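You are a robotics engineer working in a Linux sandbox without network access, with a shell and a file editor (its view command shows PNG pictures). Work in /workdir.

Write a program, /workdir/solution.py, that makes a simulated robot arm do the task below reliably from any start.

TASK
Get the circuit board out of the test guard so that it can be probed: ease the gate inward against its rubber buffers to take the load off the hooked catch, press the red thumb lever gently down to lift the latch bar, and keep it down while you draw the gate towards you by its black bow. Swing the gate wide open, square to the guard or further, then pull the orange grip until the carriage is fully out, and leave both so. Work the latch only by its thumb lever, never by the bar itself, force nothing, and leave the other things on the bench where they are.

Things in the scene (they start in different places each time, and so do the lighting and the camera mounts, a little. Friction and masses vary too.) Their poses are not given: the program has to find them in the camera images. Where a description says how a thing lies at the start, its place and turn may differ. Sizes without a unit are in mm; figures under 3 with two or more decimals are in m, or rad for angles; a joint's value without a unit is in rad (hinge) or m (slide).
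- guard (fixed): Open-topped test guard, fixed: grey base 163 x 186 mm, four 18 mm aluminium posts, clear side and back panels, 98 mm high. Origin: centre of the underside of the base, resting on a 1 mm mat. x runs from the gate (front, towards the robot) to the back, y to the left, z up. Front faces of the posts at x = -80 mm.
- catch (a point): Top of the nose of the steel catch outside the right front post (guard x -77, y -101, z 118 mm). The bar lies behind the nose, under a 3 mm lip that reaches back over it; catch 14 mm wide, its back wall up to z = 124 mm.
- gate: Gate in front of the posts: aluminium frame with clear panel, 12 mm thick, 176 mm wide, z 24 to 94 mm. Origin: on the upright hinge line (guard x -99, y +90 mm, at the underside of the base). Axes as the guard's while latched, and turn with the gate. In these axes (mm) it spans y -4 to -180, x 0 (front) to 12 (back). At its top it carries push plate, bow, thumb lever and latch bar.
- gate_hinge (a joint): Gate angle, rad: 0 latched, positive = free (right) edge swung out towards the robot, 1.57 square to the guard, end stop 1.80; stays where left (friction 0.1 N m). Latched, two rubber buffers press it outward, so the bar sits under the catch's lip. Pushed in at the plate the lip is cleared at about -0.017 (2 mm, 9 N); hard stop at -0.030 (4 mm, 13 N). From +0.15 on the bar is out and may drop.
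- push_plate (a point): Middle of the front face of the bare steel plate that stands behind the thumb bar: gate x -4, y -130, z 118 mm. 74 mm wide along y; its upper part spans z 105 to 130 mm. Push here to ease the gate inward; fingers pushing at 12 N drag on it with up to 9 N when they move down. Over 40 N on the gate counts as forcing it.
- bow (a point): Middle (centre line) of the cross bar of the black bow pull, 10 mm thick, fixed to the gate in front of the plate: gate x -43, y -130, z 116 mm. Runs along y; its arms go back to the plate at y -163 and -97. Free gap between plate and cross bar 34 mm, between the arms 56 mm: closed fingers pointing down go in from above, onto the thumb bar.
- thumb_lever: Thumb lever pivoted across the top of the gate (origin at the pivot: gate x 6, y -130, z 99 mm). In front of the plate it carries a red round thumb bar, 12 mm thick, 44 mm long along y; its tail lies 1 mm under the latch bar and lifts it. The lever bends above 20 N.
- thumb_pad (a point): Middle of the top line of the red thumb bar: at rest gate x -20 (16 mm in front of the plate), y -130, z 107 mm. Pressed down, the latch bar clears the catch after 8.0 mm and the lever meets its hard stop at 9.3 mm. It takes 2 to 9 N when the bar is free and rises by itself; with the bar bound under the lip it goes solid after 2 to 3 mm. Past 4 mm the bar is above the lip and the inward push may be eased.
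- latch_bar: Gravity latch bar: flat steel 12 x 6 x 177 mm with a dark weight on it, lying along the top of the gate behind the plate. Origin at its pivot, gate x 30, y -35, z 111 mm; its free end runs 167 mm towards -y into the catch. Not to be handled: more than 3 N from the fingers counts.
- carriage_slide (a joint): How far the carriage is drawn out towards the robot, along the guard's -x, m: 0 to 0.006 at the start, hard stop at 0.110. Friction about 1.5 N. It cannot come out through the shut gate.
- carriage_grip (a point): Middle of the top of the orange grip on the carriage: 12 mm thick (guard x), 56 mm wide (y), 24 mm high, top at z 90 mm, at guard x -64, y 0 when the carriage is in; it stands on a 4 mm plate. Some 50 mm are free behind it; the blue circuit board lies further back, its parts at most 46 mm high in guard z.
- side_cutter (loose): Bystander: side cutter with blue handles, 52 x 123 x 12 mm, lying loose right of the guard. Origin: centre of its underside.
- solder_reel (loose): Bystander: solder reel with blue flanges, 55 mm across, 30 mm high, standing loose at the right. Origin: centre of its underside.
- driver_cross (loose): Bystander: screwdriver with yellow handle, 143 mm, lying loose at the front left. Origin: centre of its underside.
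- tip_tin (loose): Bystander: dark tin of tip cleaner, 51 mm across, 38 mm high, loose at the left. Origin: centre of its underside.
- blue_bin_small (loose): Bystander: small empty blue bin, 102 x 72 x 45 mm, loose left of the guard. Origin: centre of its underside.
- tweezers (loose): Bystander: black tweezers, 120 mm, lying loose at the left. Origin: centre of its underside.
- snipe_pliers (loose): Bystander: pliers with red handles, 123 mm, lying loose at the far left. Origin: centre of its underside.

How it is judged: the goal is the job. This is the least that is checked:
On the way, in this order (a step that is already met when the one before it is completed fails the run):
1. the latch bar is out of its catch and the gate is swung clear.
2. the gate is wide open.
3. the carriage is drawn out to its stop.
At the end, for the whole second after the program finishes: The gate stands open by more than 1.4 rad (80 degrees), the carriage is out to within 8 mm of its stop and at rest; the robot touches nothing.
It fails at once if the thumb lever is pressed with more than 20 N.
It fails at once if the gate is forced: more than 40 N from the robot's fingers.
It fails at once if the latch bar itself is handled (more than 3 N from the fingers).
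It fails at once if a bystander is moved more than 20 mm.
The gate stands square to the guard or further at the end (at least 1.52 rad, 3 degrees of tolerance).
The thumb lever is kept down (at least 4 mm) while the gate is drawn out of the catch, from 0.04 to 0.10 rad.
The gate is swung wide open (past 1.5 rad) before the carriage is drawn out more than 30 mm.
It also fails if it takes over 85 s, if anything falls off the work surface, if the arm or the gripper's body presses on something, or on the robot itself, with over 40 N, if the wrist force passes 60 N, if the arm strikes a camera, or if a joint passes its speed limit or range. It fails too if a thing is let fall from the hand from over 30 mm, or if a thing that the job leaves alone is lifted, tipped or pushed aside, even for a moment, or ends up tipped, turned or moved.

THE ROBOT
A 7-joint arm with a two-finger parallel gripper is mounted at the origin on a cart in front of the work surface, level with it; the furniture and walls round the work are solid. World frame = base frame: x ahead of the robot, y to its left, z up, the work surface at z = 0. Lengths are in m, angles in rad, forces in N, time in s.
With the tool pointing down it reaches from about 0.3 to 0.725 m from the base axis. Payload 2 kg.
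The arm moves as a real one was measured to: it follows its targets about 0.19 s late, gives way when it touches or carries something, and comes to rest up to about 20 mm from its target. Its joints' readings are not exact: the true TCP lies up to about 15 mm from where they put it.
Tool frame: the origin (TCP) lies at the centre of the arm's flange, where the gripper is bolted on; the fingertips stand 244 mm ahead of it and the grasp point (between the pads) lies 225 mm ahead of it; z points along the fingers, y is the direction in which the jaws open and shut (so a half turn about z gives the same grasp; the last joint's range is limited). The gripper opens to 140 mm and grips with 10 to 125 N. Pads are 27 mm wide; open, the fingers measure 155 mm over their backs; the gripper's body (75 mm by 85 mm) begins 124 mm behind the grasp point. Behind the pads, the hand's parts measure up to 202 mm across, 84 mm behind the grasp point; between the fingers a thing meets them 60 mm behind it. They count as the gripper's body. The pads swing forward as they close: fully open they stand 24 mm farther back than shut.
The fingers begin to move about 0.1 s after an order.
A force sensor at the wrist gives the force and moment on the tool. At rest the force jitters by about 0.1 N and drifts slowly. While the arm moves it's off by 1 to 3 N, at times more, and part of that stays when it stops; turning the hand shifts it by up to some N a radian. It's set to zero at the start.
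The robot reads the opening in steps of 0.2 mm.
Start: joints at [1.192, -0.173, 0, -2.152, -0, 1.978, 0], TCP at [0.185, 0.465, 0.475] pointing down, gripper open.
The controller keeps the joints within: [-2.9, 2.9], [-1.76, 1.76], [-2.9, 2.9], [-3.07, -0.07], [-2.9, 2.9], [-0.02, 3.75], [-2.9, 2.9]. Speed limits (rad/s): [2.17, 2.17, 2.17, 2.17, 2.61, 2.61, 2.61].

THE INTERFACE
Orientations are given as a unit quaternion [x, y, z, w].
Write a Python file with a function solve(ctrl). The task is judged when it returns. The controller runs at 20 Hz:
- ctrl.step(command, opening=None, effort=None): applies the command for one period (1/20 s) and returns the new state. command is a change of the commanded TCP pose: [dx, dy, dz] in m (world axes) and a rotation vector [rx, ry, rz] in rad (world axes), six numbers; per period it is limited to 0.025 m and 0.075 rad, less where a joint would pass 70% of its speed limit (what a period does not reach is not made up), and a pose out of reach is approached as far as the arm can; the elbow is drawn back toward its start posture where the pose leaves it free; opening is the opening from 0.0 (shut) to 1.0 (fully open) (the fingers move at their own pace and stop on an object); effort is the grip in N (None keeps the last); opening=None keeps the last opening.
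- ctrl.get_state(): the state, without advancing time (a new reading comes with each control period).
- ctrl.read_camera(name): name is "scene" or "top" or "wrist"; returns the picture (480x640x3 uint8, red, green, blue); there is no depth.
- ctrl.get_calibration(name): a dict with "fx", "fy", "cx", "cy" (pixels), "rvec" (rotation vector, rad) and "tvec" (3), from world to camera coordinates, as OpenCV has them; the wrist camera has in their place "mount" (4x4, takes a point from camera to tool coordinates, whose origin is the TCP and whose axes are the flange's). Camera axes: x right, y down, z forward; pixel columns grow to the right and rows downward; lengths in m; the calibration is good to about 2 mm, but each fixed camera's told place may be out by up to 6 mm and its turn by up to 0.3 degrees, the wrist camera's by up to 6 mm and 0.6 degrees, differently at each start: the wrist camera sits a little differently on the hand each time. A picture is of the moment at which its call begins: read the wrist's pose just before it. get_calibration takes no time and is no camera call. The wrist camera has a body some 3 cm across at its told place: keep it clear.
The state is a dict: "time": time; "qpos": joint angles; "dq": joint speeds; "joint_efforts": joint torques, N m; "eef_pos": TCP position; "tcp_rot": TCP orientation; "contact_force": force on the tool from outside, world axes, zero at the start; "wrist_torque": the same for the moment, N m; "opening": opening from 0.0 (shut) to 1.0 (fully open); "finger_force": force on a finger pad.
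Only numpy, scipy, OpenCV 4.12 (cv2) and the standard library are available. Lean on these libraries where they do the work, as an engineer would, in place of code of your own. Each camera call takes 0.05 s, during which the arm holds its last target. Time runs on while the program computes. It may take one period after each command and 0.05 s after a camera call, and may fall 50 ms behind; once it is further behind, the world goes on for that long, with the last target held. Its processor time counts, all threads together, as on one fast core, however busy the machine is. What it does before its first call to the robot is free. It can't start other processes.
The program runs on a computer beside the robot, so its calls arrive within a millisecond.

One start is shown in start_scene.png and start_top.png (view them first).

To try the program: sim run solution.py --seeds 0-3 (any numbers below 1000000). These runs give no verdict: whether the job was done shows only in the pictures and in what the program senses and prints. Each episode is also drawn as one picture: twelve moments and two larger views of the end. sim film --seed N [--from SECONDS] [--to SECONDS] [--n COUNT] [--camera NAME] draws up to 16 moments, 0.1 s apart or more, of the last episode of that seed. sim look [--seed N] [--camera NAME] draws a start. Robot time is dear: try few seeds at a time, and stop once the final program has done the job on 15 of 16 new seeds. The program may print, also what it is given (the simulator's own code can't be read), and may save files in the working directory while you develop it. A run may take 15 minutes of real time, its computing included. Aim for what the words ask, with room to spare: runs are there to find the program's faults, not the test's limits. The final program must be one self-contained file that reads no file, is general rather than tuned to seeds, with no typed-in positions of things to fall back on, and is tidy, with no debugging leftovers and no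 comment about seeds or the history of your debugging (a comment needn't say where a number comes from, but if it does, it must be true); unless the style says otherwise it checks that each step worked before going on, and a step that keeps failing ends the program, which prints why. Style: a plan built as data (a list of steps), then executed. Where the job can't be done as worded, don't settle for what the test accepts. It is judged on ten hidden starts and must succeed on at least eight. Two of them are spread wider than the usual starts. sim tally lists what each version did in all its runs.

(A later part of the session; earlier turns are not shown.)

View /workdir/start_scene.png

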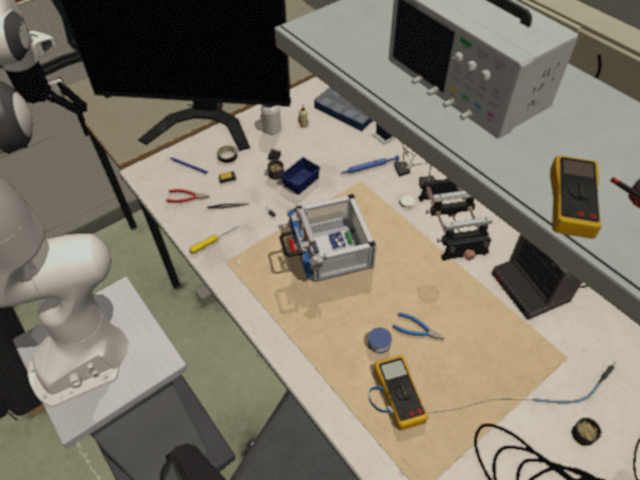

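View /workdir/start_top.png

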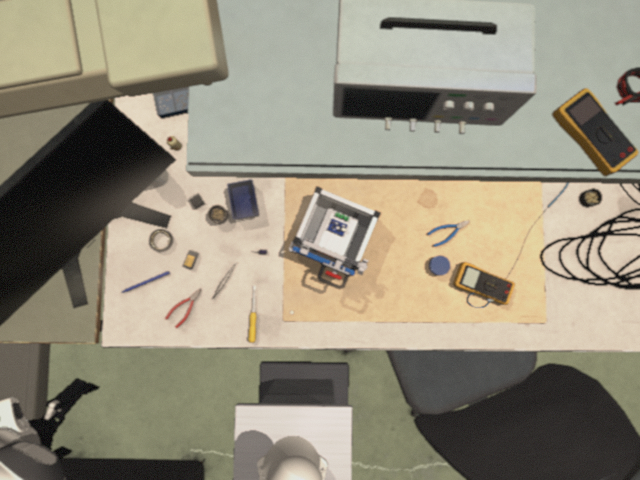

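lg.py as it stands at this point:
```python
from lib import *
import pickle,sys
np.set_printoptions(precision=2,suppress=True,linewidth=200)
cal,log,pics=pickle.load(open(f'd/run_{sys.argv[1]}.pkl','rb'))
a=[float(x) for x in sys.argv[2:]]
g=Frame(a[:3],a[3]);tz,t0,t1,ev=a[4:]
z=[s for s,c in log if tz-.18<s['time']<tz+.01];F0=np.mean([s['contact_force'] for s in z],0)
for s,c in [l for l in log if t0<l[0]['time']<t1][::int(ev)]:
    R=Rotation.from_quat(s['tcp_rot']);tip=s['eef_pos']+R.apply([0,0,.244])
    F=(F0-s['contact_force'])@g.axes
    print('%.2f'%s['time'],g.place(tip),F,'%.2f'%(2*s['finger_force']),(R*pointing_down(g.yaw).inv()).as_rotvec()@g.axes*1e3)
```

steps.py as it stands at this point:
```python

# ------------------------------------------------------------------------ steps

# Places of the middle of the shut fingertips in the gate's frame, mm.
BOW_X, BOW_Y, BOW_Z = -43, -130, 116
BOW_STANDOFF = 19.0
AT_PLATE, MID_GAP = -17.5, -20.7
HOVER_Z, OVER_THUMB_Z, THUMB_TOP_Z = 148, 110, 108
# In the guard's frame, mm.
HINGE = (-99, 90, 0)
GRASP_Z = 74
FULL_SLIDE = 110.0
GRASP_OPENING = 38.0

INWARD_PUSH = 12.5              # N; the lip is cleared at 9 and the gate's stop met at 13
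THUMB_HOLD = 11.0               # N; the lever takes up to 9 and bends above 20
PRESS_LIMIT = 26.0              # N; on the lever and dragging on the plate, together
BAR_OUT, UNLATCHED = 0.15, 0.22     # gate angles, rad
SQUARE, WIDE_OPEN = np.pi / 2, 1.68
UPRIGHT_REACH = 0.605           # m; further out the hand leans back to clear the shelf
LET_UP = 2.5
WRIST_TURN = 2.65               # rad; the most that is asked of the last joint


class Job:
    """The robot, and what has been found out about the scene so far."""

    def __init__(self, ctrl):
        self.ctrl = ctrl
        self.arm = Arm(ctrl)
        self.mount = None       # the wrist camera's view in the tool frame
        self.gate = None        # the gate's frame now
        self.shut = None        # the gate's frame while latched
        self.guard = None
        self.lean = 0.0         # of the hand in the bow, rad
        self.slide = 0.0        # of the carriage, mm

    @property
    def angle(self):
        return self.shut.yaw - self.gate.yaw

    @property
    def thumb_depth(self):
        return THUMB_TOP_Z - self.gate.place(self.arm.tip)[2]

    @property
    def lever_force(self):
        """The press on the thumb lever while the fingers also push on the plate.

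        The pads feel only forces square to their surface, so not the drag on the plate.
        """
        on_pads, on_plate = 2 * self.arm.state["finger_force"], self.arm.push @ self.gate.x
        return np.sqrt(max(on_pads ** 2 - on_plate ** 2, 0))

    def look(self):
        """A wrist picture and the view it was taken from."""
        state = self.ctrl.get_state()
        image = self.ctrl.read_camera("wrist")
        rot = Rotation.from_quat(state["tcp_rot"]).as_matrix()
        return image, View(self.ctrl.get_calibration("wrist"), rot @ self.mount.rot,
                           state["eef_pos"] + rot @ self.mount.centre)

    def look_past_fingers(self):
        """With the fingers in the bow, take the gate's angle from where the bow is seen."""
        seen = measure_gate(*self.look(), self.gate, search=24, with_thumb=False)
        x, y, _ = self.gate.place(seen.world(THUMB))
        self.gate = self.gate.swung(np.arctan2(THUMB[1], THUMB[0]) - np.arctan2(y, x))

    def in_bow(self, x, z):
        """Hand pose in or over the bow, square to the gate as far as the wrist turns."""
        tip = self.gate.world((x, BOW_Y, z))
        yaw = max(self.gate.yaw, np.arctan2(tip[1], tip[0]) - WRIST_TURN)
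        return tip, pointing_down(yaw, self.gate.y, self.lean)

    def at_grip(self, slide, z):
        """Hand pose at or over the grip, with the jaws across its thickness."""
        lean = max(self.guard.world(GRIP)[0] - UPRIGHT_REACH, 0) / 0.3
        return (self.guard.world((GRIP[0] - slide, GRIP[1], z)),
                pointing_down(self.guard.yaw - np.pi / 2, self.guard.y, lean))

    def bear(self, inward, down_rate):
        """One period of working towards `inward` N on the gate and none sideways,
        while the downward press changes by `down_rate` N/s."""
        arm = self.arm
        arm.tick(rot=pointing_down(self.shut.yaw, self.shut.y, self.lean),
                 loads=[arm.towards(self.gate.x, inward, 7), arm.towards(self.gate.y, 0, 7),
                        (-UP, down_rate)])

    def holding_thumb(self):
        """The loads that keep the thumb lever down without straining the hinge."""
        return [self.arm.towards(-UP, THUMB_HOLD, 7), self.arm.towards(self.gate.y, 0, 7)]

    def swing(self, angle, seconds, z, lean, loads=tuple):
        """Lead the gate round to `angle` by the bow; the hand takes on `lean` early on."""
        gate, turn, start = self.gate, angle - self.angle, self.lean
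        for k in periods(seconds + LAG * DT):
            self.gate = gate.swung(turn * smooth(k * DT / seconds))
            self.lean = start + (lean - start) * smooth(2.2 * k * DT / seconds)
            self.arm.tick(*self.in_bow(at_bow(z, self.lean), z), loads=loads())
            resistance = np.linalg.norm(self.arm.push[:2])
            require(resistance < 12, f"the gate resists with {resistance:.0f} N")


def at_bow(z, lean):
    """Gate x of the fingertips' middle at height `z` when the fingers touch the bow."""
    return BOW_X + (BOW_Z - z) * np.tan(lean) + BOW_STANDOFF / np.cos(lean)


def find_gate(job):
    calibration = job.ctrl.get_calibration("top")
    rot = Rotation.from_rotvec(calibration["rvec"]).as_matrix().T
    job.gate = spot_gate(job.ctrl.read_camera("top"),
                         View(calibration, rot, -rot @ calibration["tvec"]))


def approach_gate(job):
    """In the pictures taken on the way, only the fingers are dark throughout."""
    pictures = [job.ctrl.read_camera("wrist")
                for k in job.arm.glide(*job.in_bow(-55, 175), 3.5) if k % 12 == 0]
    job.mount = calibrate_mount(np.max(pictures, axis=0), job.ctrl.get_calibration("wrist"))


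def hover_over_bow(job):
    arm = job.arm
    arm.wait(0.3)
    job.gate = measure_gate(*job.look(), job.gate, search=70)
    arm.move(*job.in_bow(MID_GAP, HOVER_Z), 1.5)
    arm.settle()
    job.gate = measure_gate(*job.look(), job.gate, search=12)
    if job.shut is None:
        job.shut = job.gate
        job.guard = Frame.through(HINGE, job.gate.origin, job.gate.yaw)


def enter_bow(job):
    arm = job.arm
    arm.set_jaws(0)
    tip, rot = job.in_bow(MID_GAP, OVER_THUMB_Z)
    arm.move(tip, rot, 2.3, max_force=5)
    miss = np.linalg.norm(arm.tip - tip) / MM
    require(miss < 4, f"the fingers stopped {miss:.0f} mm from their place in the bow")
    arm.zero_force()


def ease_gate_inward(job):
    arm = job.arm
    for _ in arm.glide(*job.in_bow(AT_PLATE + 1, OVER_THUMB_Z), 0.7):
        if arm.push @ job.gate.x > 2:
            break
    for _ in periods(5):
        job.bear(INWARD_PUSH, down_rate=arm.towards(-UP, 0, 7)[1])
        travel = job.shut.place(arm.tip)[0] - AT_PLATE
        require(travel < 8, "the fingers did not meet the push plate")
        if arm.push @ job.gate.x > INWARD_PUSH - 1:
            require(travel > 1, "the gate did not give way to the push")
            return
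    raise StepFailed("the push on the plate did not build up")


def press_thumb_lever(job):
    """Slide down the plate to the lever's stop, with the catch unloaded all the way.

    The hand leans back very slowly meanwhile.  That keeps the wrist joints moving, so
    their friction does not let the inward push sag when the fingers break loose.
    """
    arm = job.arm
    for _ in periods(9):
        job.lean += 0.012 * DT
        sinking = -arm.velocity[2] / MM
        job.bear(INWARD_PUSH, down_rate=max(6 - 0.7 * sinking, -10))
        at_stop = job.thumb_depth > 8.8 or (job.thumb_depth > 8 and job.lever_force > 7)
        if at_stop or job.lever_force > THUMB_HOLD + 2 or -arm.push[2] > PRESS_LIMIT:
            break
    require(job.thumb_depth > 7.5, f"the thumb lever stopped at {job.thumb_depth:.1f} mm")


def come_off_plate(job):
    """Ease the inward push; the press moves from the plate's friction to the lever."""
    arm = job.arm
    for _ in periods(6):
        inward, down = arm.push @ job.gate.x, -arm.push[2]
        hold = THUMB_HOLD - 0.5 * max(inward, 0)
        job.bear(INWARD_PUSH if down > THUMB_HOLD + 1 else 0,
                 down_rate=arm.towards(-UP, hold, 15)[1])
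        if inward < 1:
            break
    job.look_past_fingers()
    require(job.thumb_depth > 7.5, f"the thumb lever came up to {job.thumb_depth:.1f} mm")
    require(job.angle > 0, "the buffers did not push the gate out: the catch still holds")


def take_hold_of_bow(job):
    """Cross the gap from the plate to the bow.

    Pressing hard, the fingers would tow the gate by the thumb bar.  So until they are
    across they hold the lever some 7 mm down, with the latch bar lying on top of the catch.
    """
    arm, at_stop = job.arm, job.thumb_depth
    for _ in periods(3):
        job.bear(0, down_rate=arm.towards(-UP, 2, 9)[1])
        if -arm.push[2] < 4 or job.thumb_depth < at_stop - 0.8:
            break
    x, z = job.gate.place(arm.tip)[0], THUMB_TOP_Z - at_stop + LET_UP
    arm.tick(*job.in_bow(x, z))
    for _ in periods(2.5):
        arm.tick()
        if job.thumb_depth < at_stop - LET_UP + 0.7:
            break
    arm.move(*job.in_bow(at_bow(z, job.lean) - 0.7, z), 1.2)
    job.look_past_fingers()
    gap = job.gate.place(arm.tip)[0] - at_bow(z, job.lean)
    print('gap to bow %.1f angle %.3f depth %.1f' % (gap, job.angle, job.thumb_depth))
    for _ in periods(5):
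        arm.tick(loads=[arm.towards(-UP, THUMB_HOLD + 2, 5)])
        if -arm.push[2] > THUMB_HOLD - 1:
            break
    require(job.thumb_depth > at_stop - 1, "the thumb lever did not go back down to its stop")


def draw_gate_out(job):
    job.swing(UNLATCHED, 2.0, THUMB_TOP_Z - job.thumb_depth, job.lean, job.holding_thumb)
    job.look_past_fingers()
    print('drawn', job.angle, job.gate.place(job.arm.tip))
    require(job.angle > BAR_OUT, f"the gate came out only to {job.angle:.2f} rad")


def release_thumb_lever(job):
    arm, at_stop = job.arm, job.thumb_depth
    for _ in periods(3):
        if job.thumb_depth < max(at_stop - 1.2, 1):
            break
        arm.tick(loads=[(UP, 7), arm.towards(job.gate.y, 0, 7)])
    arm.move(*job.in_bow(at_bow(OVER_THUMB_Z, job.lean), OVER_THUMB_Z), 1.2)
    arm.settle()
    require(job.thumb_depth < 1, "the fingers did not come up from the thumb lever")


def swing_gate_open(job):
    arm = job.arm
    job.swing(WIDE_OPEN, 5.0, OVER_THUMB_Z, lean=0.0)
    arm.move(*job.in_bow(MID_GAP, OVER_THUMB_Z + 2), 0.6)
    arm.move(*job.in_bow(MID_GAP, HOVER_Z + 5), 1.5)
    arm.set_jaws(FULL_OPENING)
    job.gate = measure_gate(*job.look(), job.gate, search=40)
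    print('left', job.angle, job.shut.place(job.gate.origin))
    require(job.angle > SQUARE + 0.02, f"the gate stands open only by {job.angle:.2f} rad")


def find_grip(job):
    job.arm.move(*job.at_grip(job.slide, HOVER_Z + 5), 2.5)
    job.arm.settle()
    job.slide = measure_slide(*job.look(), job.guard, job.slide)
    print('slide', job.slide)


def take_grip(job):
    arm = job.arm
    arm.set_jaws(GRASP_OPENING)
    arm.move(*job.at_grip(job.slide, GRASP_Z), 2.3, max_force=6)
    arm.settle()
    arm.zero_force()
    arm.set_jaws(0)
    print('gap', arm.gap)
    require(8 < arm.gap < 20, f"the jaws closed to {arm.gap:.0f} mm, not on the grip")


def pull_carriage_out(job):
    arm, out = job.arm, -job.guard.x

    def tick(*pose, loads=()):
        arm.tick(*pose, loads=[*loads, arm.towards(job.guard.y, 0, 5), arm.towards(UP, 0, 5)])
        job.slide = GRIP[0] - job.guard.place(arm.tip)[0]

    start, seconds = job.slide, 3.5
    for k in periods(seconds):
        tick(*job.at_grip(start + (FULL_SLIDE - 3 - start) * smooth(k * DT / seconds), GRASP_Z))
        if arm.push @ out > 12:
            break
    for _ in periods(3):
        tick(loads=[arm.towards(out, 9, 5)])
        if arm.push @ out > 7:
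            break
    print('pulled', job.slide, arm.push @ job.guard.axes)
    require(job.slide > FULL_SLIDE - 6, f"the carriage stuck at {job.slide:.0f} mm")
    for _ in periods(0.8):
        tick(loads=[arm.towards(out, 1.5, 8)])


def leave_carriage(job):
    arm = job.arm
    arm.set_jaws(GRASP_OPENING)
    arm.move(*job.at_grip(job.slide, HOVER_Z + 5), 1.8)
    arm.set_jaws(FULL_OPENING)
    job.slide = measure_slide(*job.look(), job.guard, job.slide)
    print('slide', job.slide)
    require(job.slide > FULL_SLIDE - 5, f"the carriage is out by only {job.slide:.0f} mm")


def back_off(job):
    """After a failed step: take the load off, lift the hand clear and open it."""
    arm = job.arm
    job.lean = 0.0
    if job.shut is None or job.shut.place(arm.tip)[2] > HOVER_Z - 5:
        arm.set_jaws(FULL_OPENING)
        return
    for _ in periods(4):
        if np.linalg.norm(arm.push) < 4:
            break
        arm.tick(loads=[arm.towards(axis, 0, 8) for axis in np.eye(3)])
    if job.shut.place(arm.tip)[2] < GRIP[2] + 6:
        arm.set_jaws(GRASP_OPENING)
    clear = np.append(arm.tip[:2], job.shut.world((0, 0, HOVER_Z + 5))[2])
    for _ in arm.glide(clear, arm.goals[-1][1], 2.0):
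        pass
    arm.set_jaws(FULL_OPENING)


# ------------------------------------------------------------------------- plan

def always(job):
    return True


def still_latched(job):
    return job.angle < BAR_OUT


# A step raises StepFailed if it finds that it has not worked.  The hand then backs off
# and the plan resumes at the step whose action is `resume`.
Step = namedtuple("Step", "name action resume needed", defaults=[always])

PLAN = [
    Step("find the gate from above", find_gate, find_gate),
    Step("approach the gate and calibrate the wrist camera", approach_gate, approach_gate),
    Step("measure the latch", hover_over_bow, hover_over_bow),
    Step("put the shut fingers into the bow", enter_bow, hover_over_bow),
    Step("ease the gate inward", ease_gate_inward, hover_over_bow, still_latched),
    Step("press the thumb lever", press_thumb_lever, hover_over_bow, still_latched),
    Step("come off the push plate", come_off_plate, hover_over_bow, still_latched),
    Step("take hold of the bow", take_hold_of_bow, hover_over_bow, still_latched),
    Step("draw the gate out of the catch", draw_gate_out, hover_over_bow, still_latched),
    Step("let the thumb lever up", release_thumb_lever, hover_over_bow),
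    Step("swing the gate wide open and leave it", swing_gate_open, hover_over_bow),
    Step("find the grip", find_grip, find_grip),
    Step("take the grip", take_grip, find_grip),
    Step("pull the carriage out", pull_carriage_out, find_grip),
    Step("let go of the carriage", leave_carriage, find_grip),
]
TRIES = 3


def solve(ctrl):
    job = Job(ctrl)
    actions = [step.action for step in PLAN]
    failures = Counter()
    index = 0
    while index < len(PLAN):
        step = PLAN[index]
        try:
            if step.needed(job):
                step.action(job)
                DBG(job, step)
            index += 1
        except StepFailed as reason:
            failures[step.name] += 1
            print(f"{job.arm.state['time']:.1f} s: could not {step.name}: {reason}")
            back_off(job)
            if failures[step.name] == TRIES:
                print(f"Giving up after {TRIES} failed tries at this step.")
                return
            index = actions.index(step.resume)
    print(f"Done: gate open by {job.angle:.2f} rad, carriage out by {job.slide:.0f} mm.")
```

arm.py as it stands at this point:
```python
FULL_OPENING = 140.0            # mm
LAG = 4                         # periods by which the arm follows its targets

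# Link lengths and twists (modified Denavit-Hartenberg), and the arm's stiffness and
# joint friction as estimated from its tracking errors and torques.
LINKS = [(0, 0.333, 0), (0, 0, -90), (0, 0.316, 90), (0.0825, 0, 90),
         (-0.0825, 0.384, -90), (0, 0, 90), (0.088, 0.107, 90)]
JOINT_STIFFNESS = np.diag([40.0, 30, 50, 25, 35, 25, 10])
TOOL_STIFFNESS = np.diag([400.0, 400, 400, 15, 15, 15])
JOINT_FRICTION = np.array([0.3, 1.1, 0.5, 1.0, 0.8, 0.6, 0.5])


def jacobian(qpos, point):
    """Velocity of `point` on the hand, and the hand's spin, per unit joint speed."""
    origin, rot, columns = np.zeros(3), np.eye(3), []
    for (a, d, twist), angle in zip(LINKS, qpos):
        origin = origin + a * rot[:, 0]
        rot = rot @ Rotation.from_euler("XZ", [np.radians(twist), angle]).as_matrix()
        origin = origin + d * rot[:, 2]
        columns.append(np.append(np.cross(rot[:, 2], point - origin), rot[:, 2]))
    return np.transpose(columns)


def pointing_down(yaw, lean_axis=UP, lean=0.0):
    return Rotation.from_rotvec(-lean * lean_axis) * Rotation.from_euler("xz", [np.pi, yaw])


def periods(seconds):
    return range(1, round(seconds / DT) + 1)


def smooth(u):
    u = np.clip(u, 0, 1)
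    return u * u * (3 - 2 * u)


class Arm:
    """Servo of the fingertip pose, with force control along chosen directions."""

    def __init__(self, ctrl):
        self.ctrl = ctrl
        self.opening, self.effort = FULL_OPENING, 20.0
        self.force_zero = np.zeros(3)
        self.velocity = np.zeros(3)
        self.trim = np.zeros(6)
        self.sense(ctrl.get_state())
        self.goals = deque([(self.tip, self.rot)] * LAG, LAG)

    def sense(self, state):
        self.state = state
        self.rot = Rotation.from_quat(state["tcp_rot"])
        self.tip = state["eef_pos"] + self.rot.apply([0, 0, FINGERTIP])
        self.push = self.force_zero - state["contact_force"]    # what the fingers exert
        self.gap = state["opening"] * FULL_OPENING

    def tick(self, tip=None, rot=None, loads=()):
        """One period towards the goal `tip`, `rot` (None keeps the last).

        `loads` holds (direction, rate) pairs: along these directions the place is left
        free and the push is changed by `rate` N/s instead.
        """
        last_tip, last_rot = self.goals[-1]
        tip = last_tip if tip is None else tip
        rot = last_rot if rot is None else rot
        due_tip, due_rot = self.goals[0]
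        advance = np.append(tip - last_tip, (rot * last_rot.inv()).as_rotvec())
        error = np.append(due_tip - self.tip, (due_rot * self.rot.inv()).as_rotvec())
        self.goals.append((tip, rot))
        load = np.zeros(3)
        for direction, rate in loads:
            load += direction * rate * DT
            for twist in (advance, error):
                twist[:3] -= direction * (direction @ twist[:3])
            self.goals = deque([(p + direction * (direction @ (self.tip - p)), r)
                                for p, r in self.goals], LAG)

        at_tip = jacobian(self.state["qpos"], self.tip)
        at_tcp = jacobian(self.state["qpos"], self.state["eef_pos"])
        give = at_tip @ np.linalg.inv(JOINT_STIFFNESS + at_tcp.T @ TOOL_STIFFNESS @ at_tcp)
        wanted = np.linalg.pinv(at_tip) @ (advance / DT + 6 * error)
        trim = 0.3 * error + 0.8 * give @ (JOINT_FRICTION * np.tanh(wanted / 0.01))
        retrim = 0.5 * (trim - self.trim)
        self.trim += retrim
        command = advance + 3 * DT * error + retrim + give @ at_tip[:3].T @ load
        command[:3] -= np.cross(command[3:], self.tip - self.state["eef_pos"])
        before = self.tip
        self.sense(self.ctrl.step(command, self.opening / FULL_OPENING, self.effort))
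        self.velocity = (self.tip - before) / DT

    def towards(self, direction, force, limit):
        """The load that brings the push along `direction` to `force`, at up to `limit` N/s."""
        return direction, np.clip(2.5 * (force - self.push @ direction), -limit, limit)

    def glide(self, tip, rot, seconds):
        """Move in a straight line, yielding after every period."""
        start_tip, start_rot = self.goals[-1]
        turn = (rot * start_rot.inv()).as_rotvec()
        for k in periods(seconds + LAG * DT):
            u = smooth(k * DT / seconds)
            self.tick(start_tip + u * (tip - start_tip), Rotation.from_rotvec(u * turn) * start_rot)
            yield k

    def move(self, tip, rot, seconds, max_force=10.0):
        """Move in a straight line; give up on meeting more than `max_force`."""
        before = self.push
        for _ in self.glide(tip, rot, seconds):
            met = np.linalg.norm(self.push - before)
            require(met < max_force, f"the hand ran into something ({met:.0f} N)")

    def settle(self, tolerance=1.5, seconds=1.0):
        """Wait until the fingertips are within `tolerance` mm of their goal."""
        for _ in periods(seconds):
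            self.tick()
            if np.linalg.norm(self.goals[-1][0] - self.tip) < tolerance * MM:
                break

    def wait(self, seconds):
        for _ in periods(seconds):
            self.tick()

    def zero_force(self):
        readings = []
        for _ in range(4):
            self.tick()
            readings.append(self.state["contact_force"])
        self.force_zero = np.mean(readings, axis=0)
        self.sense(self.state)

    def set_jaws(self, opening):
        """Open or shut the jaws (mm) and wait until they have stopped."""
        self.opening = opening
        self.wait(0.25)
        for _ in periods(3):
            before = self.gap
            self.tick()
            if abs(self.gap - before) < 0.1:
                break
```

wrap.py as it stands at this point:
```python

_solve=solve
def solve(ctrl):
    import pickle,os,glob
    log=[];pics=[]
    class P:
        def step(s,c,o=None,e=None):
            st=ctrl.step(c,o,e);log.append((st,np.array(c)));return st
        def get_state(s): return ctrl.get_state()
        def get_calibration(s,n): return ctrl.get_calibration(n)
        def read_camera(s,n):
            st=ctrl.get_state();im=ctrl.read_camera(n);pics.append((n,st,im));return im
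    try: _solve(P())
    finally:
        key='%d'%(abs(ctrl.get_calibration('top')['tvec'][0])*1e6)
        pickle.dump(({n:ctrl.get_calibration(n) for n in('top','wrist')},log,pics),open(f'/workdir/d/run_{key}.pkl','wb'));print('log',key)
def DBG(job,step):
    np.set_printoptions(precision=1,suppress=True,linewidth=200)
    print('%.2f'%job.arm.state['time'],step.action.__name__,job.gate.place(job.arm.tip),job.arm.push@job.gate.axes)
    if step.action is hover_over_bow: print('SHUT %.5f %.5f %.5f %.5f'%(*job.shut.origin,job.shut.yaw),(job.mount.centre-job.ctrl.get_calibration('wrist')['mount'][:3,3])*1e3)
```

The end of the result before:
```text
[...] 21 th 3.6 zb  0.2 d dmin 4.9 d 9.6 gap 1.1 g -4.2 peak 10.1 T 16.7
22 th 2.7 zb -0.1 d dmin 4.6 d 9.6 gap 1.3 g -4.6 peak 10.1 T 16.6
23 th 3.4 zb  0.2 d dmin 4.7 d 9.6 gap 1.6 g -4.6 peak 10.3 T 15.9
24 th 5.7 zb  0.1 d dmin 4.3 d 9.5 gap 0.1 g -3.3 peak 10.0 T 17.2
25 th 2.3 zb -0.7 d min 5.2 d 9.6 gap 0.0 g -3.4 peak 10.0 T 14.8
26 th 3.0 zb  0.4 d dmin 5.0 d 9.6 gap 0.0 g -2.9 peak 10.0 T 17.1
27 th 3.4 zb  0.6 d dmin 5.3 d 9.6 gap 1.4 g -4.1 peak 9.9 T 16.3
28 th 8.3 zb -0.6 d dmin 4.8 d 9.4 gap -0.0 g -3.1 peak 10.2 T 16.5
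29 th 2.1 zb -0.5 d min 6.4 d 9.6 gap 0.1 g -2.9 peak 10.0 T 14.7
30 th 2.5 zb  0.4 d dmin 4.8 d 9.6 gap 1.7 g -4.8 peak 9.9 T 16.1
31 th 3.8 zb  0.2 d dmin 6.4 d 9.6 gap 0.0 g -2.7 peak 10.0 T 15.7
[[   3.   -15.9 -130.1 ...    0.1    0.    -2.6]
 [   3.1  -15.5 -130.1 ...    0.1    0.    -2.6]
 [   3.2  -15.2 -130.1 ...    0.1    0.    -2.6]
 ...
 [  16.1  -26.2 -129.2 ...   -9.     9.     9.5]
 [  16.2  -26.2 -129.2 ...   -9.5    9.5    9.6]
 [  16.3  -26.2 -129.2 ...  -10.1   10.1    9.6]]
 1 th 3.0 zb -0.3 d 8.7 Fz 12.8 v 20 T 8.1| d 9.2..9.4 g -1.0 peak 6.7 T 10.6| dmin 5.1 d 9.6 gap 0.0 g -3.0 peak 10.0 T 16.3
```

```bash
cd /workdir; python3 - <<'E'
s=open('steps.py').read()
a=s.index("    arm, at_stop = job.arm, job.thumb_depth\n    for _ in periods(3):\n        job.bear(0");b=s.index("    job.look_past_fingers()\n    gap =")
s=s[:a]+'''    arm, gate, at_stop = job.arm, job.gate, job.thumb_depth
    z = THUMB_TOP_Z - at_stop + LET_UP
    across = gate.world((at_bow(z, job.lean) - 0.7, BOW_Y, z))
    for _ in periods(5):
        job.bear(0, down_rate=-9 if -arm.push[2] > 5 else arm.creep(-UP, across)[1])
        if job.thumb_depth < at_stop - LET_UP + 0.5:
            break
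    for _ in periods(4):
        arm.tick(loads=[arm.creep(gate.x, across), arm.towards(gate.y, 0, 7), arm.creep(UP, across)])
        if (arm.tip - across) @ gate.x < 0.4 * MM:
            break
'''+s[b:]
open('steps.py','w').write(s)
r=open('arm.py').read()
r=r.replace('''    def glide(''','''    def creep(self, direction, point):
        """The load that edges the fingertips along `direction` until level with `point`."""
        distance, speed = (point - self.tip) @ direction / MM, self.velocity @ direction / MM
        return direction, np.clip(2.5 * distance - 0.5 * speed, -6, 6)

    def glide(''')
open('arm.py','w').write(r)
E
python3 t.py | cut -c1-20,68-
```

```text
 0 th 7.2 zb  0.4 d 10.9 T 12.0| dmin 5.7 d 9.4 gap 0.2 g -2.4 peak 10.9 T 17.6
 1 th 3.0 zb -0.3 d 6.7 T 10.6| dmin 4.6 d 9.6 gap -0.0 g -1.9 peak 10.1 T 16.7
 2 th 2.5 zb  0.1 d 6.4 T 11.8| dmin 5.8 d 9.6 gap 0.0 g -2.5 peak 9.9 T 17.5
 3 th 2.2 zb -0.6 d 5.5 T 10.0| dmin 5.7 d 9.6 gap -0.0 g -1.8 peak 9.9 T 15.6
 4 th 8.7 zb  0.2 d 8.7 T 11.7| dmin 4.8 d 9.4 gap -0.0 g -3.5 peak 10.0 T 17.5
 5 th 3.6 zb -0.6 d 6.6 T 10.3| dmin 5.9 d 9.6 gap -0.0 g -1.4 peak 10.3 T 16.3
 6 th 3.1 zb  0.7 d 8.1 T 11.8| dmin 6.0 d 9.6 gap -0.0 g -1.7 peak 10.2 T 17.7
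 7 th 3.3 zb -0.3 d 3.3 T 10.9| dmin 5.1 d 9.6 gap 0.0 g -2.0 peak 10.0 T 16.8
 8 th 5.6 zb  0.5 d 9.0 T 11.1| dmin 5.4 d 9.5 gap 0.0 g -1.4 peak 10.1 T 16.9
 9 th 3.7 zb  0.3 d 3.7 T 10.8| dmin 5.4 d 9.6 gap 0.0 g -1.7 peak 10.0 T 16.8
10 th 3.9 zb  0.0 d 6.9 T 11.3| dmin 6.3 d 9.5 gap -0.0 g -3.4 peak 9.8 T 16.7
11 th 2.3 zb -0.5 d 4.5 T 11.2| dmin 6.1 d 9.6 gap 0.1 g -1.6 peak 10.2 T 16.8
12 th 5.3 zb -0.2 d 5.3 T 10.5| dmin 4.7 d 9.5 gap -0.0 g -1.6 peak 10.2 T 16.7
13 th 3.7 zb -0.6 d 3.9 T 11.2| dmin 5.4 d 9.6 gap 0.0 g -1.5 peak 10.2 T 17.2
14 th 3.7 zb  0.2 d 6.6 T 11.1| dmin 5.3 d 9.6 gap -0.0 g -1.9 peak 9.9 T 17.2
15 th 3.4 zb  0.1 d 6.7 T 10.2| dmin 4.9 d 9.6 gap -0.0 g -1.9 peak 10.0 T 16.5
16 th 6.8 zb  0.2 d 10.1 T 11.2| dmin 5.3 d 9.4 gap 0.7 g -1.9 peak 10.1 T 17.7
17 th 3.7 zb -0.4 d 6.5 T 11.2| dmin 6.0 d 9.5 gap 0.0 g -1.9 peak 9.8 T 16.7
18 th 2.8 zb  0.7 d 6.9 T 11.4| dmin 5.9 d 9.6 gap -0.0 g -1.6 peak 9.9 T 17.3
19 th 2.8 zb -0.3 d 6.2 T 10.3| dmin 5.7 d 9.6 gap 0.0 g -1.5 peak 10.1 T 16.3
20 th 5.4 zb -0.1 d 5.4 T 10.6| dmin 4.5 d 9.5 gap -0.0 g -1.7 peak 10.1 T 16.3
21 th 3.6 zb  0.2 d 6.9 T 11.2| dmin 5.9 d 9.6 gap 0.0 g -1.8 peak 9.9 T 17.3
22 th 2.7 zb -0.1 d 6.0 T 11.0| dmin 5.6 d 9.6 gap 0.0 g -1.7 peak 10.2 T 17.2
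23 th 3.4 zb  0.2 d 5.5 T 10.5| dmin 5.8 d 9.6 gap 0.0 g -1.6 peak 10.1 T 16.3
24 th 5.7 zb  0.1 d 5.7 T 11.1| dmin 5.3 d 9.5 gap 0.0 g -1.9 peak 9.9 T 17.3
25 th 2.3 zb -0.7 d 5.8 T 9.7| dmin 6.0 d 9.6 gap -0.0 g -1.6 peak 9.8 T 15.7
26 th 3.0 zb  0.4 d 5.2 T 10.5| dmin 5.3 d 9.6 gap -0.0 g -1.8 peak 10.2 T 16.6
27 th 3.4 zb  0.6 d 6.5 T 11.1| dmin 6.0 d 9.6 gap 0.0 g -1.5 peak 10.2 T 16.6
28 th 8.3 zb -0.6 d 8.3 T 11.1| dmin 4.7 d 9.4 gap -0.0 g -3.2 peak 10.0 T 16.8
29 th 2.1 zb -0.5 d 6.7 T 9.6| dmin 5.6 d 9.6 gap -0.0 g -1.7 peak 10.2 T 15.6
30 th 2.5 zb  0.4 d 5.0 T 10.7| dmin 5.7 d 9.6 gap 0.0 g -1.5 peak 9.8 T 16.5
31 th 3.8 zb  0.2 d 7.2 T 10.9| dmin 5.9 d 9.6 gap -0.0 g -1.9 peak 10.3 T 16.5
```

```bash
cd /workdir; python3 - <<'E'
s=open('steps.py').read()
s=s.replace("LET_UP = 2.5","LET_UP = 2.3")
s=s.replace('''did not give way to the push")
''','''did not give way to the push")
            job.gate = job.shut
''')
open('steps.py','w').write(s)
w=open('wrap.py').read()
w=w[:w.index('def DBG')].replace("    log=[];pics=[]","    global LOG\n    log=LOG=[];pics=[]")+'''K0=[0]
def DBG(job,step):
    np.set_printoptions(precision=1,suppress=True,linewidth=200)
    L=[l[0] for l in LOG[K0[0]:]];K0[0]=len(LOG)
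    if step.action is hover_over_bow: print('SHUT %.5f %.5f %.5f %.5f'%(*job.shut.origin,job.shut.yaw),(job.mount.centre-job.ctrl.get_calibration('wrist')['mount'][:3,3])*1e3)
    if not L or job.shut is None or step.action in(hover_over_bow,find_grip): return
    F=np.array([job.arm.force_zero-s['contact_force'] for s in L]);ff=2*np.array([s['finger_force'] for s in L])
    Z=np.array([job.shut.place(s['eef_pos']+Rotation.from_quat(s['tcp_rot']).apply([0,0,.244]))[2] for s in L])
    lev=np.sqrt(np.maximum(ff**2-(F@job.gate.x)**2,0))
    print('%5.2f %-20s z %.1f..%.1f vdown %2.0f Fz %4.1f Fh %4.1f pads %4.1f lever %4.1f'%(job.arm.state['time'],step.action.__name__,Z.min(),Z.max(),-np.diff(Z).min()*20,-F[:,2].min(),np.hypot(F[:,0],F[:,1]).max(),ff.max(),lev.max()),job.gate.place(job.arm.tip))
    if step.action is leave_carriage:
        Q=np.array([l[0]['qpos'] for l in LOG]);print('q4 min %.2f q7 max %.2f'%(Q[:,3].min(),Q[:,6].max()))
'''
open('wrap.py','w').write(w)
E
cat head.py arm.py > lib.py; cat head.py arm.py steps.py wrap.py > dev.py; sim run dev.py --seeds 4-5;  sim run dev.py --seeds 13
```

```text
seed 4: ran (56.58 s, 0.28 s of it while the program computed)
  peaks (forces smoothed over 0.04 s; joint_speed as a share of its limit): {'wrist_N': 18.65, 'joint_speed': 0.24}
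  printed:
    SHUT 0.61229 0.01725 0.00790 -0.52049 [-0.5 -0.2 -3.4]
     9.85 enter_bow            z 110.2..149.9 vdown 29 Fz  0.3 Fh  1.1 pads  0.0 lever  0.0 [ -20.9 -129.6  110.3]
    12.50 ease_gate_inward     z 109.1..110.3 vdown  5 Fz  2.3 Fh 11.6 pads 11.2 lever  1.3 [ -15.  -129.9  109.6]
    16.60 press_thumb_lever    z 98.7..109.6 vdown 15 Fz 13.7 Fh 13.9 pads 13.5 lever  6.6 [ -13.6 -129.8   98.7]
    18.85 come_off_plate       z 98.1..98.7 vdown  1 Fz 14.0 Fh 12.5 pads 16.2 lever 10.2 [ -16.6 -129.5   98.1]
    gap to bow 0.1 angle 0.034 depth 8.0
    25.20 take_hold_of_bow     z 97.9..100.5 vdown  7 Fz 10.0 Fh  2.1 pads 10.7 lever 10.5 [ -22.7 -130.1   97.9]
    drawn 0.20969953420309118 [ -23.2 -129.9   97.5]
    27.40 draw_gate_out        z 97.5..97.9 vdown  1 Fz 12.6 Fh  3.1 pads 14.2 lever 14.2 [ -23.2 -129.9   97.5]
    31.05 release_thumb_lever  z 97.5..110.3 vdown  2 Fz 11.7 Fh  1.1 pads 13.0 lever 13.0 [ -24.9 -129.5  110.3]
    left 1.6642851397345448 [-2.2  0.9  0.3]
    39.55 swing_gate_open      z 109.0..153.3 vdown  4 Fz  0.6 Fh  2.5 pads  1.1 lever  1.0 [ -22.  -126.6  153. ]
    slide 3.5745241593910273
    gap 10.944
    46.32 take_grip            z 74.3..152.6 vdown 59 Fz  3.3 Fh  1.5 pads 46.8 lever 46.8 [87.4 42.3 74.1]
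    pulled 111.44261072546047 [-7.3  0.1 -0.2]
    52.17 pull_carriage_out    z 73.0..74.5 vdown  1 Fz  2.4 Fh  7.8 pads 46.8 lever 46.8 [ 97.8 -65.1  72.8]
    slide 109.83765347401511
    55.17 leave_carriage       z 70.9..153.7 vdown 14 Fz  0.3 Fh  3.5 pads 46.1 lever 46.1 [ 97.1 -64.7 153.3]
    q4 min -2.53 q7 max 2.42
    Done: gate open by 1.66 rad, carriage out by 110 mm.
    log 88097
seed 5: ran (58.82 s, 0.22 s of it while the program computed)
  peaks (forces smoothed over 0.04 s; joint_speed as a share of its limit): {'wrist_N': 19.28, 'joint_speed': 0.27}
  printed:
    SHUT 0.48092 -0.00926 0.00609 -0.22840 [ 2.9  2.2 -1.1]
     9.82 enter_bow            z 109.7..150.2 vdown 32 Fz  0.5 Fh  0.8 pads  0.0 lever  0.0 [ -20.9 -129.   109.7]
    12.52 ease_gate_inward     z 109.8..110.2 vdown  4 Fz  2.2 Fh 11.7 pads 11.4 lever  2.0 [ -14.8 -130.3  110.2]
    16.82 press_thumb_lever    z 99.5..110.2 vdown 21 Fz 14.2 Fh 13.9 pads 15.4 lever  7.9 [ -13.2 -130.1   99.5]
    19.32 come_off_plate       z 99.1..99.7 vdown  1 Fz 14.4 Fh 13.3 pads 15.5 lever  9.0 [ -16.9 -129.7   99.1]
    gap to bow -0.3 angle 0.026 depth 6.9
    26.37 take_hold_of_bow     z 98.7..101.7 vdown  7 Fz 10.3 Fh  1.6 pads 10.7 lever 10.6 [ -24.6 -129.7   98.7]
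    drawn 0.20761805791871615 [ -23.5 -129.9   98.4]
    28.57 draw_gate_out        z 98.4..98.6 vdown  1 Fz 12.9 Fh  1.6 pads 13.2 lever 13.1 [ -23.5 -129.9   98.4]
    32.22 release_thumb_lever  z 98.4..109.1 vdown  5 Fz 11.6 Fh  1.0 pads 12.8 lever 12.8 [ -24.8 -130.1  109.1]
    left 1.6768555112999932 [-1.8  1.6  0.7]
    40.72 swing_gate_open      z 109.1..153.6 vdown  9 Fz  0.9 Fh  3.0 pads  1.0 lever  0.9 [ -19.1 -127.   152.9]
    slide 0.2005546295190505
    gap 10.944
    48.17 take_grip            z 73.9..153.5 vdown 60 Fz  0.7 Fh  1.6 pads 46.0 lever 46.0 [87.6 46.1 73.4]
    pulled 111.01955216858994 [-7.1 -0.1  0.1]
    54.37 pull_carriage_out    z 72.6..74.1 vdown  1 Fz  1.8 Fh  8.0 pads 46.3 lever 46.2 [100.2 -63.7  72.1]
    slide 109.96939015702496
    57.37 leave_carriage       z 69.8..153.6 vdown 18 Fz  0.4 Fh  4.1 pads 45.3 lever 45.3 [ 99.2 -63.3 153. ]
    q4 min -2.79 q7 max 2.02
    Done: gate open by 1.68 rad, carriage out by 110 mm.
    log 89799
seed 4 drawn, picture: /workdir/pics/film_14_4.png
seed 5 drawn, picture: /workdir/pics/film_14_5.png
2 run
seed 13: ran (57.91 s, 0.36 s of it while the program computed)
  peaks (forces smoothed over 0.04 s; joint_speed as a share of its limit): {'wrist_N': 18.21, 'joint_speed': 0.3}
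  printed:
    SHUT 0.59938 -0.11806 0.00864 -0.10573 [-1.2  4.2  3.9]
     9.94 enter_bow            z 109.8..148.1 vdown 34 Fz  0.4 Fh  1.1 pads  0.0 lever  0.0 [ -20.5 -130.   109.8]
    12.39 ease_gate_inward     z 109.3..109.7 vdown  2 Fz  0.7 Fh 11.6 pads 10.9 lever  1.9 [ -14.2 -129.6  109.6]
    16.39 press_thumb_lever    z 98.7..109.6 vdown 16 Fz 12.9 Fh 13.3 pads 14.6 lever  7.6 [ -12.6 -129.4   98.7]
    18.54 come_off_plate       z 98.3..98.9 vdown  1 Fz 12.0 Fh 12.2 pads 15.7 lever 10.0 [ -16.9 -128.9   98.3]
    gap to bow -0.4 angle 0.021 depth 7.7
    25.69 take_hold_of_bow     z 97.9..100.6 vdown  7 Fz 10.0 Fh  1.9 pads 10.7 lever 10.5 [ -23.2 -128.2   97.9]
    drawn 0.21386322168603128 [ -23.3 -127.8   97.5]
    27.89 draw_gate_out        z 97.5..97.9 vdown  1 Fz 12.6 Fh  2.6 pads 13.7 lever 13.7 [ -23.3 -127.8   97.5]
    31.29 release_thumb_lever  z 97.5..109.5 vdown  1 Fz 11.6 Fh  1.0 pads 11.3 lever 11.2 [ -24.9 -129.5  109.5]
    left 1.6773900752709494 [ 1.  -0.2 -1.1]
    39.79 swing_gate_open      z 109.0..153.2 vdown  7 Fz  0.6 Fh  2.7 pads  1.5 lever  1.5 [ -21.  -130.5  154.2]
    slide -0.6512593801546698
    gap 11.399999999999999
    47.29 take_grip            z 73.8..153.6 vdown 62 Fz  1.2 Fh  1.3 pads 45.2 lever 45.1 [85.4 44.4 75.1]
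    pulled 108.63319124203886 [-7.   0.4 -0. ]
    53.49 pull_carriage_out    z 72.3..74.0 vdown  1 Fz  1.8 Fh  7.9 pads 47.0 lever 47.0 [ 97.3 -64.5  73.5]
    slide 108.91832705545373
    56.49 leave_carriage       z 69.5..153.5 vdown 18 Fz  0.1 Fh  5.7 pads 45.8 lever 45.8 [ 97.4 -64.2 154.6]
    q4 min -2.57 q7 max 1.64
    Done: gate open by 1.68 rad, carriage out by 109 mm.
    log 78662
seed 13 drawn, picture: /workdir/pics/film_15_13.png
1 run
```

View /workdir/pics/film_15_13.png

```bash
cd /workdir; python3 lg.py 78662 0.59938 -0.11806 0.00864 -0.10573 47.1 52.3 55 2;python3 lg.py 78662 0.59938 -0.11806 0.00864 -0.10573 9.94 18.5 28 4
```

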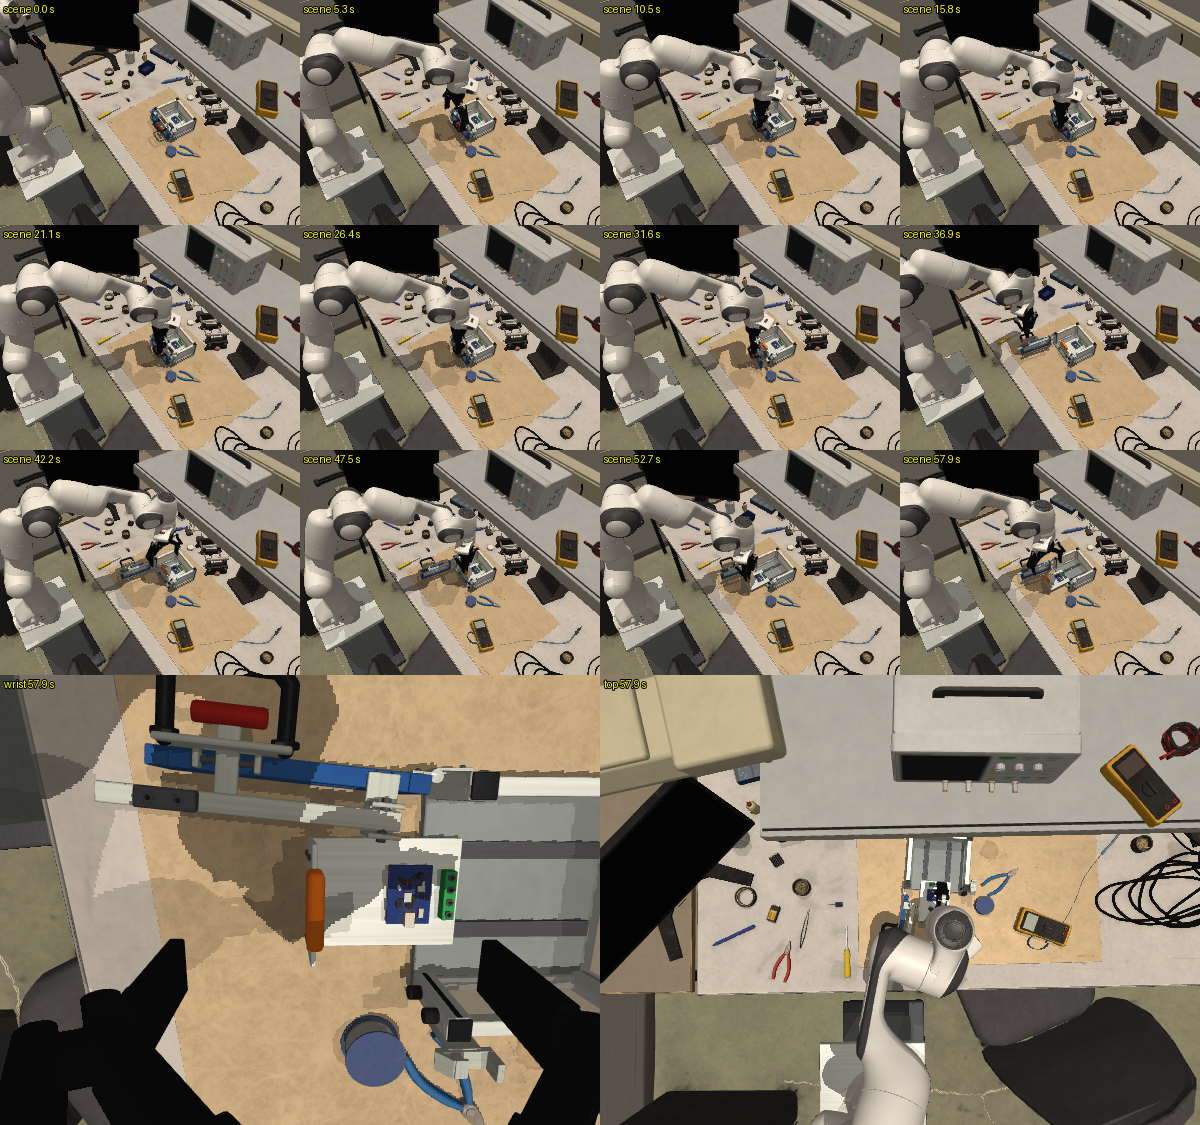

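```text
52.34 [-73.49 -90.12  72.4 ] [-5.28 -0.23 -0.74] 45.86 [   51.72   -51.35 -1570.78]
52.44 [-73.52 -90.11  72.39] [-5.86 -0.13 -0.23] 45.86 [   51.7    -51.33 -1570.77]
52.54 [-73.56 -90.1   72.38] [-6.16  0.03 -0.35] 45.88 [   51.69   -51.28 -1570.77]
52.64 [-73.61 -90.08  72.36] [-6.84  0.33  0.08] 45.92 [   51.65   -51.23 -1570.75]
52.74 [-73.66 -90.07  72.34] [-7.26  0.29  0.18] 45.96 [   51.62   -51.17 -1570.78]
52.84 [-73.68 -90.07  72.33] [-7.88  0.42  0.46] 45.92 [   51.62   -51.16 -1570.78]
52.94 [-73.67 -90.07  72.35] [-7.84  0.24  0.71] 45.87 [   51.63   -51.18 -1570.79]
53.04 [-73.67 -90.07  72.35] [-7.75  0.44  1.15] 45.83 [   51.63   -51.18 -1570.79]
53.14 [-73.66 -90.07  72.37] [-7.85  0.29  1.19] 45.81 [   51.64   -51.21 -1570.77]
53.24 [-73.63 -90.08  72.38] [-7.42  0.44  1.18] 45.81 [   51.69   -51.29 -1570.78]
53.34 [-73.57 -90.1   72.41] [-6.88  0.08  0.91] 45.82 [   51.79   -51.47 -1570.78]
53.44 [-73.53 -90.1   72.41] [-6.11  0.18  0.78] 45.83 [   51.84   -51.59 -1570.75]
53.54 [-73.48 -90.09  72.43] [-5.72  0.21  0.35] 45.84 [   51.93   -51.71 -1570.74]
53.64 [-74.15 -90.08  72.01] [ 0.47 -0.67 -0.  ] 0.00 [   50.71   -50.7  -1570.3 ]
53.74 [-76.44 -89.78  70.2 ] [ 0.61 -0.67  0.31] 0.00 [   47.37   -47.33 -1569.28]
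53.84 [-77.34 -89.54  69.48] [ 0.43 -0.46  0.78] 0.00 [   46.46   -45.73 -1569.33]
53.94 [-77.32 -89.54  69.51] [ 0.21 -0.36  0.41] 0.00 [   46.49   -45.8  -1569.31]
54.04 [-77.11 -89.59  69.98] [ 0.39 -0.39  0.55] 0.00 [   46.97   -46.59 -1569.31]
54.14 [-76.97 -89.58  71.79] [ 0.72 -0.5   0.72] 0.00 [   47.84   -47.86 -1569.24]
54.24 [-77.15 -89.46  74.97] [ 0.37 -0.52  0.83] 0.00 [   48.78   -48.94 -1569.13]
54.34 [-77.22 -89.31  79.27] [ 0.49 -0.65  1.24] 0.00 [   49.78   -49.93 -1568.94]
54.44 [-76.76 -89.3   84.49] [ 0.48 -0.57  0.66] 0.00 [   50.77   -50.81 -1568.7 ]
54.54 [-75.86 -89.38  90.26] [ 0.6  -0.68  0.57] 0.00 [   51.63   -51.39 -1568.42]
54.64 [-74.86 -89.5   96.29] [ 0.23 -0.55  0.03] 0.00 [   52.21   -51.49 -1568.1 ]
54.74 [-74.11 -89.89 102.51] [ 0.42 -0.48  1.  ] 0.00 [   51.37   -51.81 -1566.7 ]
54.84 [-73.69 -90.36 108.9 ] [ 0.76 -0.21  0.61] 0.00 [   50.14   -52.05 -1565.27]
54.94 [-73.44 -90.43 115.53] [ 0.6  -0.1   0.65] 0.00 [   50.38   -51.58 -1565.24]
18.54 [ -19.   -128.59   98.26] [ 0.77  0.07 -9.26] 9.71 [  0.06 -45.98  -0.95]
18.79 [ -19.16 -128.58   98.28] [ 0.42  0.09 -8.69] 9.04 [  0.   -46.38  -0.44]
18.99 [ -19.17 -128.58   98.39] [ 0.47 -0.16 -7.11] 7.48 [  0.   -46.53  -0.48]
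19.19 [ -19.25 -128.57   98.53] [ 0.43 -0.11 -5.41] 5.79 [ -0.02 -46.67  -0.53]
19.39 [ -19.33 -128.57   98.66] [ 0.28 -0.09 -3.92] 4.44 [ -0.   -46.79  -0.57]
19.59 [ -19.37 -128.57   98.73] [ 0.11 -0.35 -3.22] 3.61 [  0.02 -46.88  -0.62]
19.79 [ -19.42 -128.55   98.82] [ 0.15 -0.25 -2.91] 3.01 [  0.04 -46.96  -0.53]
19.99 [ -19.41 -128.58   99.5 ] [ 0.45 -0.32 -2.81] 3.01 [ -0.22 -47.88  -0.5 ]
20.19 [ -19.4  -128.56   99.79] [ 0.49 -0.18 -2.11] 2.36 [ -0.31 -48.24  -0.48]
20.39 [ -19.41 -128.55   99.78] [ 0.62 -0.18 -2.06] 2.57 [ -0.32 -48.22  -0.44]
20.59 [ -19.4  -128.56   99.8 ] [ 0.57 -0.14 -2.11] 2.46 [ -0.3  -48.27  -0.47]
20.79 [ -19.39 -128.56   99.8 ] [ 0.47 -0.07 -2.14] 2.53 [ -0.27 -48.29  -0.5 ]
20.99 [ -19.4  -128.55   99.79] [ 0.52 -0.24 -2.25] 2.49 [ -0.24 -48.27  -0.5 ]
21.19 [ -19.4  -128.55   99.8 ] [ 0.43  0.09 -2.11] 2.33 [ -0.23 -48.28  -0.51]
21.39 [ -19.39 -128.57   99.84] [ 0.45 -0.09 -1.98] 2.11 [ -0.24 -48.34  -0.52]
21.59 [ -19.37 -128.56   99.86] [ 0.55 -0.25 -1.57] 1.94 [ -0.24 -48.4   -0.5 ]
21.79 [ -19.4  -128.56   99.88] [ 0.47 -0.18 -1.54] 1.75 [ -0.21 -48.36  -0.49]
21.99 [ -19.41 -128.55   99.93] [ 0.26 -0.19 -1.23] 1.42 [ -0.2  -48.35  -0.44]
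22.19 [ -19.43 -128.54   99.98] [ 0.02  0.02 -0.96] 1.16 [ -0.18 -48.35  -0.39]
22.39 [ -19.43 -128.53  100.05] [ 0.14 -0.09 -0.79] 0.97 [ -0.2  -48.37  -0.34]
22.59 [ -19.49 -128.52  100.23] [-0.31  0.04 -0.73] 0.94 [ -0.15 -48.32  -0.38]
22.79 [ -20.57 -128.49  100.3 ] [-0.7  -0.19 -0.72] 0.93 [  0.72 -45.72  -0.76]
22.99 [ -23.48 -128.28  100.23] [-0.82 -0.13 -0.24] 0.93 [  1.46 -43.44   0.61]
23.24 [ -28.56 -127.17  100.62] [-1.65  0.71  1.41] 3.07 [  2.59 -40.44  -0.1 ]
23.44 [ -28.73 -127.12  100.64] [-0.66  0.43  0.05] 2.49 [  2.63 -40.34  -0.12]
23.64 [ -28.74 -127.11  100.6 ] [-0.58  0.27 -0.51] 2.56 [  2.65 -40.28  -0.09]
23.84 [ -28.76 -127.08  100.44] [-0.29  0.48 -1.39] 2.59 [  2.71 -40.11  -0.08]
24.04 [ -28.7  -127.12   99.98] [ 0.47  0.4  -2.  ] 2.46 [  2.72 -39.97  -0.1 ]
24.24 [ -28.59 -127.18   99.23] [ 1.32  0.29 -3.35] 4.28 [  2.71 -39.83  -0.12]
24.44 [ -27.66 -127.37   99.14] [ 1.32  0.17 -4.22] 4.92 [  1.95 -42.19   0.03]
24.64 [ -26.44 -127.55   98.23] [ 1.34  0.16 -6.32] 7.63 [  1.12 -44.74   0.33]
24.84 [ -26.03 -127.63   98.27] [ 1.68 -0.03 -5.77] 6.63 [  0.78 -45.84   0.41]
25.04 [ -26.05 -127.61   98.19] [ 1.52  0.08 -6.67] 7.45 [  0.81 -45.72   0.42]
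25.24 [ -26.   -127.63   98.12] [ 1.58 -0.01 -7.6 ] 8.45 [  0.77 -45.83   0.42]
25.44 [ -25.93 -127.66   98.05] [ 1.68 -0.07 -8.7 ] 9.41 [  0.72 -45.97   0.41]
25.64 [ -25.87 -127.68   97.97] [ 1.81 -0.13 -9.73] 10.40 [  0.68 -46.06   0.43]
25.84 [ -25.8  -127.69   97.93] [  1.96  -0.41 -10.09] 10.82 [  0.62 -46.24   0.43]
26.04 [ -25.6  -127.77   97.73] [  2.32  -1.04 -12.64] 13.68 [  0.43 -47.22  -6.36]
26.24 [ -25.6  -127.66   97.74] [  1.    -1.18 -11.36] 13.00 [  0.07 -50.56 -32.92]
26.44 [ -26.6  -127.32   97.75] [ -0.02  -0.46 -11.09] 13.74 [ -0.61 -55.24 -59.62]
26.64 [ -31.05 -126.     97.7 ] [  0.08   1.82 -10.57] 12.62 [  1.09 -52.29 -88.47]
26.84 [ -35.55 -124.89   97.64] [ -0.15   0.33 -10.77] 12.36 [   1.82  -52.69 -121.29]
27.04 [ -40.02 -123.55   97.58] [ -0.45   0.61 -10.64] 12.50 [   2.36  -53.73 -152.21]
27.24 [ -45.22 -122.04   97.54] [ -1.09  -0.88 -10.91] 10.88 [   3.38  -50.03 -180.33]
27.44 [ -48.69 -120.66   97.51] [ -1.08  -0.31 -11.24] 11.03 [   1.2   -47.92 -202.66]
27.64 [ -49.69 -120.11   97.51] [ -0.65  -0.32 -11.07] 11.15 [  -3.61  -50.04 -217.14]
27.84 [ -49.87 -120.     97.51] [ -0.68  -0.1  -11.21] 11.21 [  -4.3   -49.75 -221.15]
```

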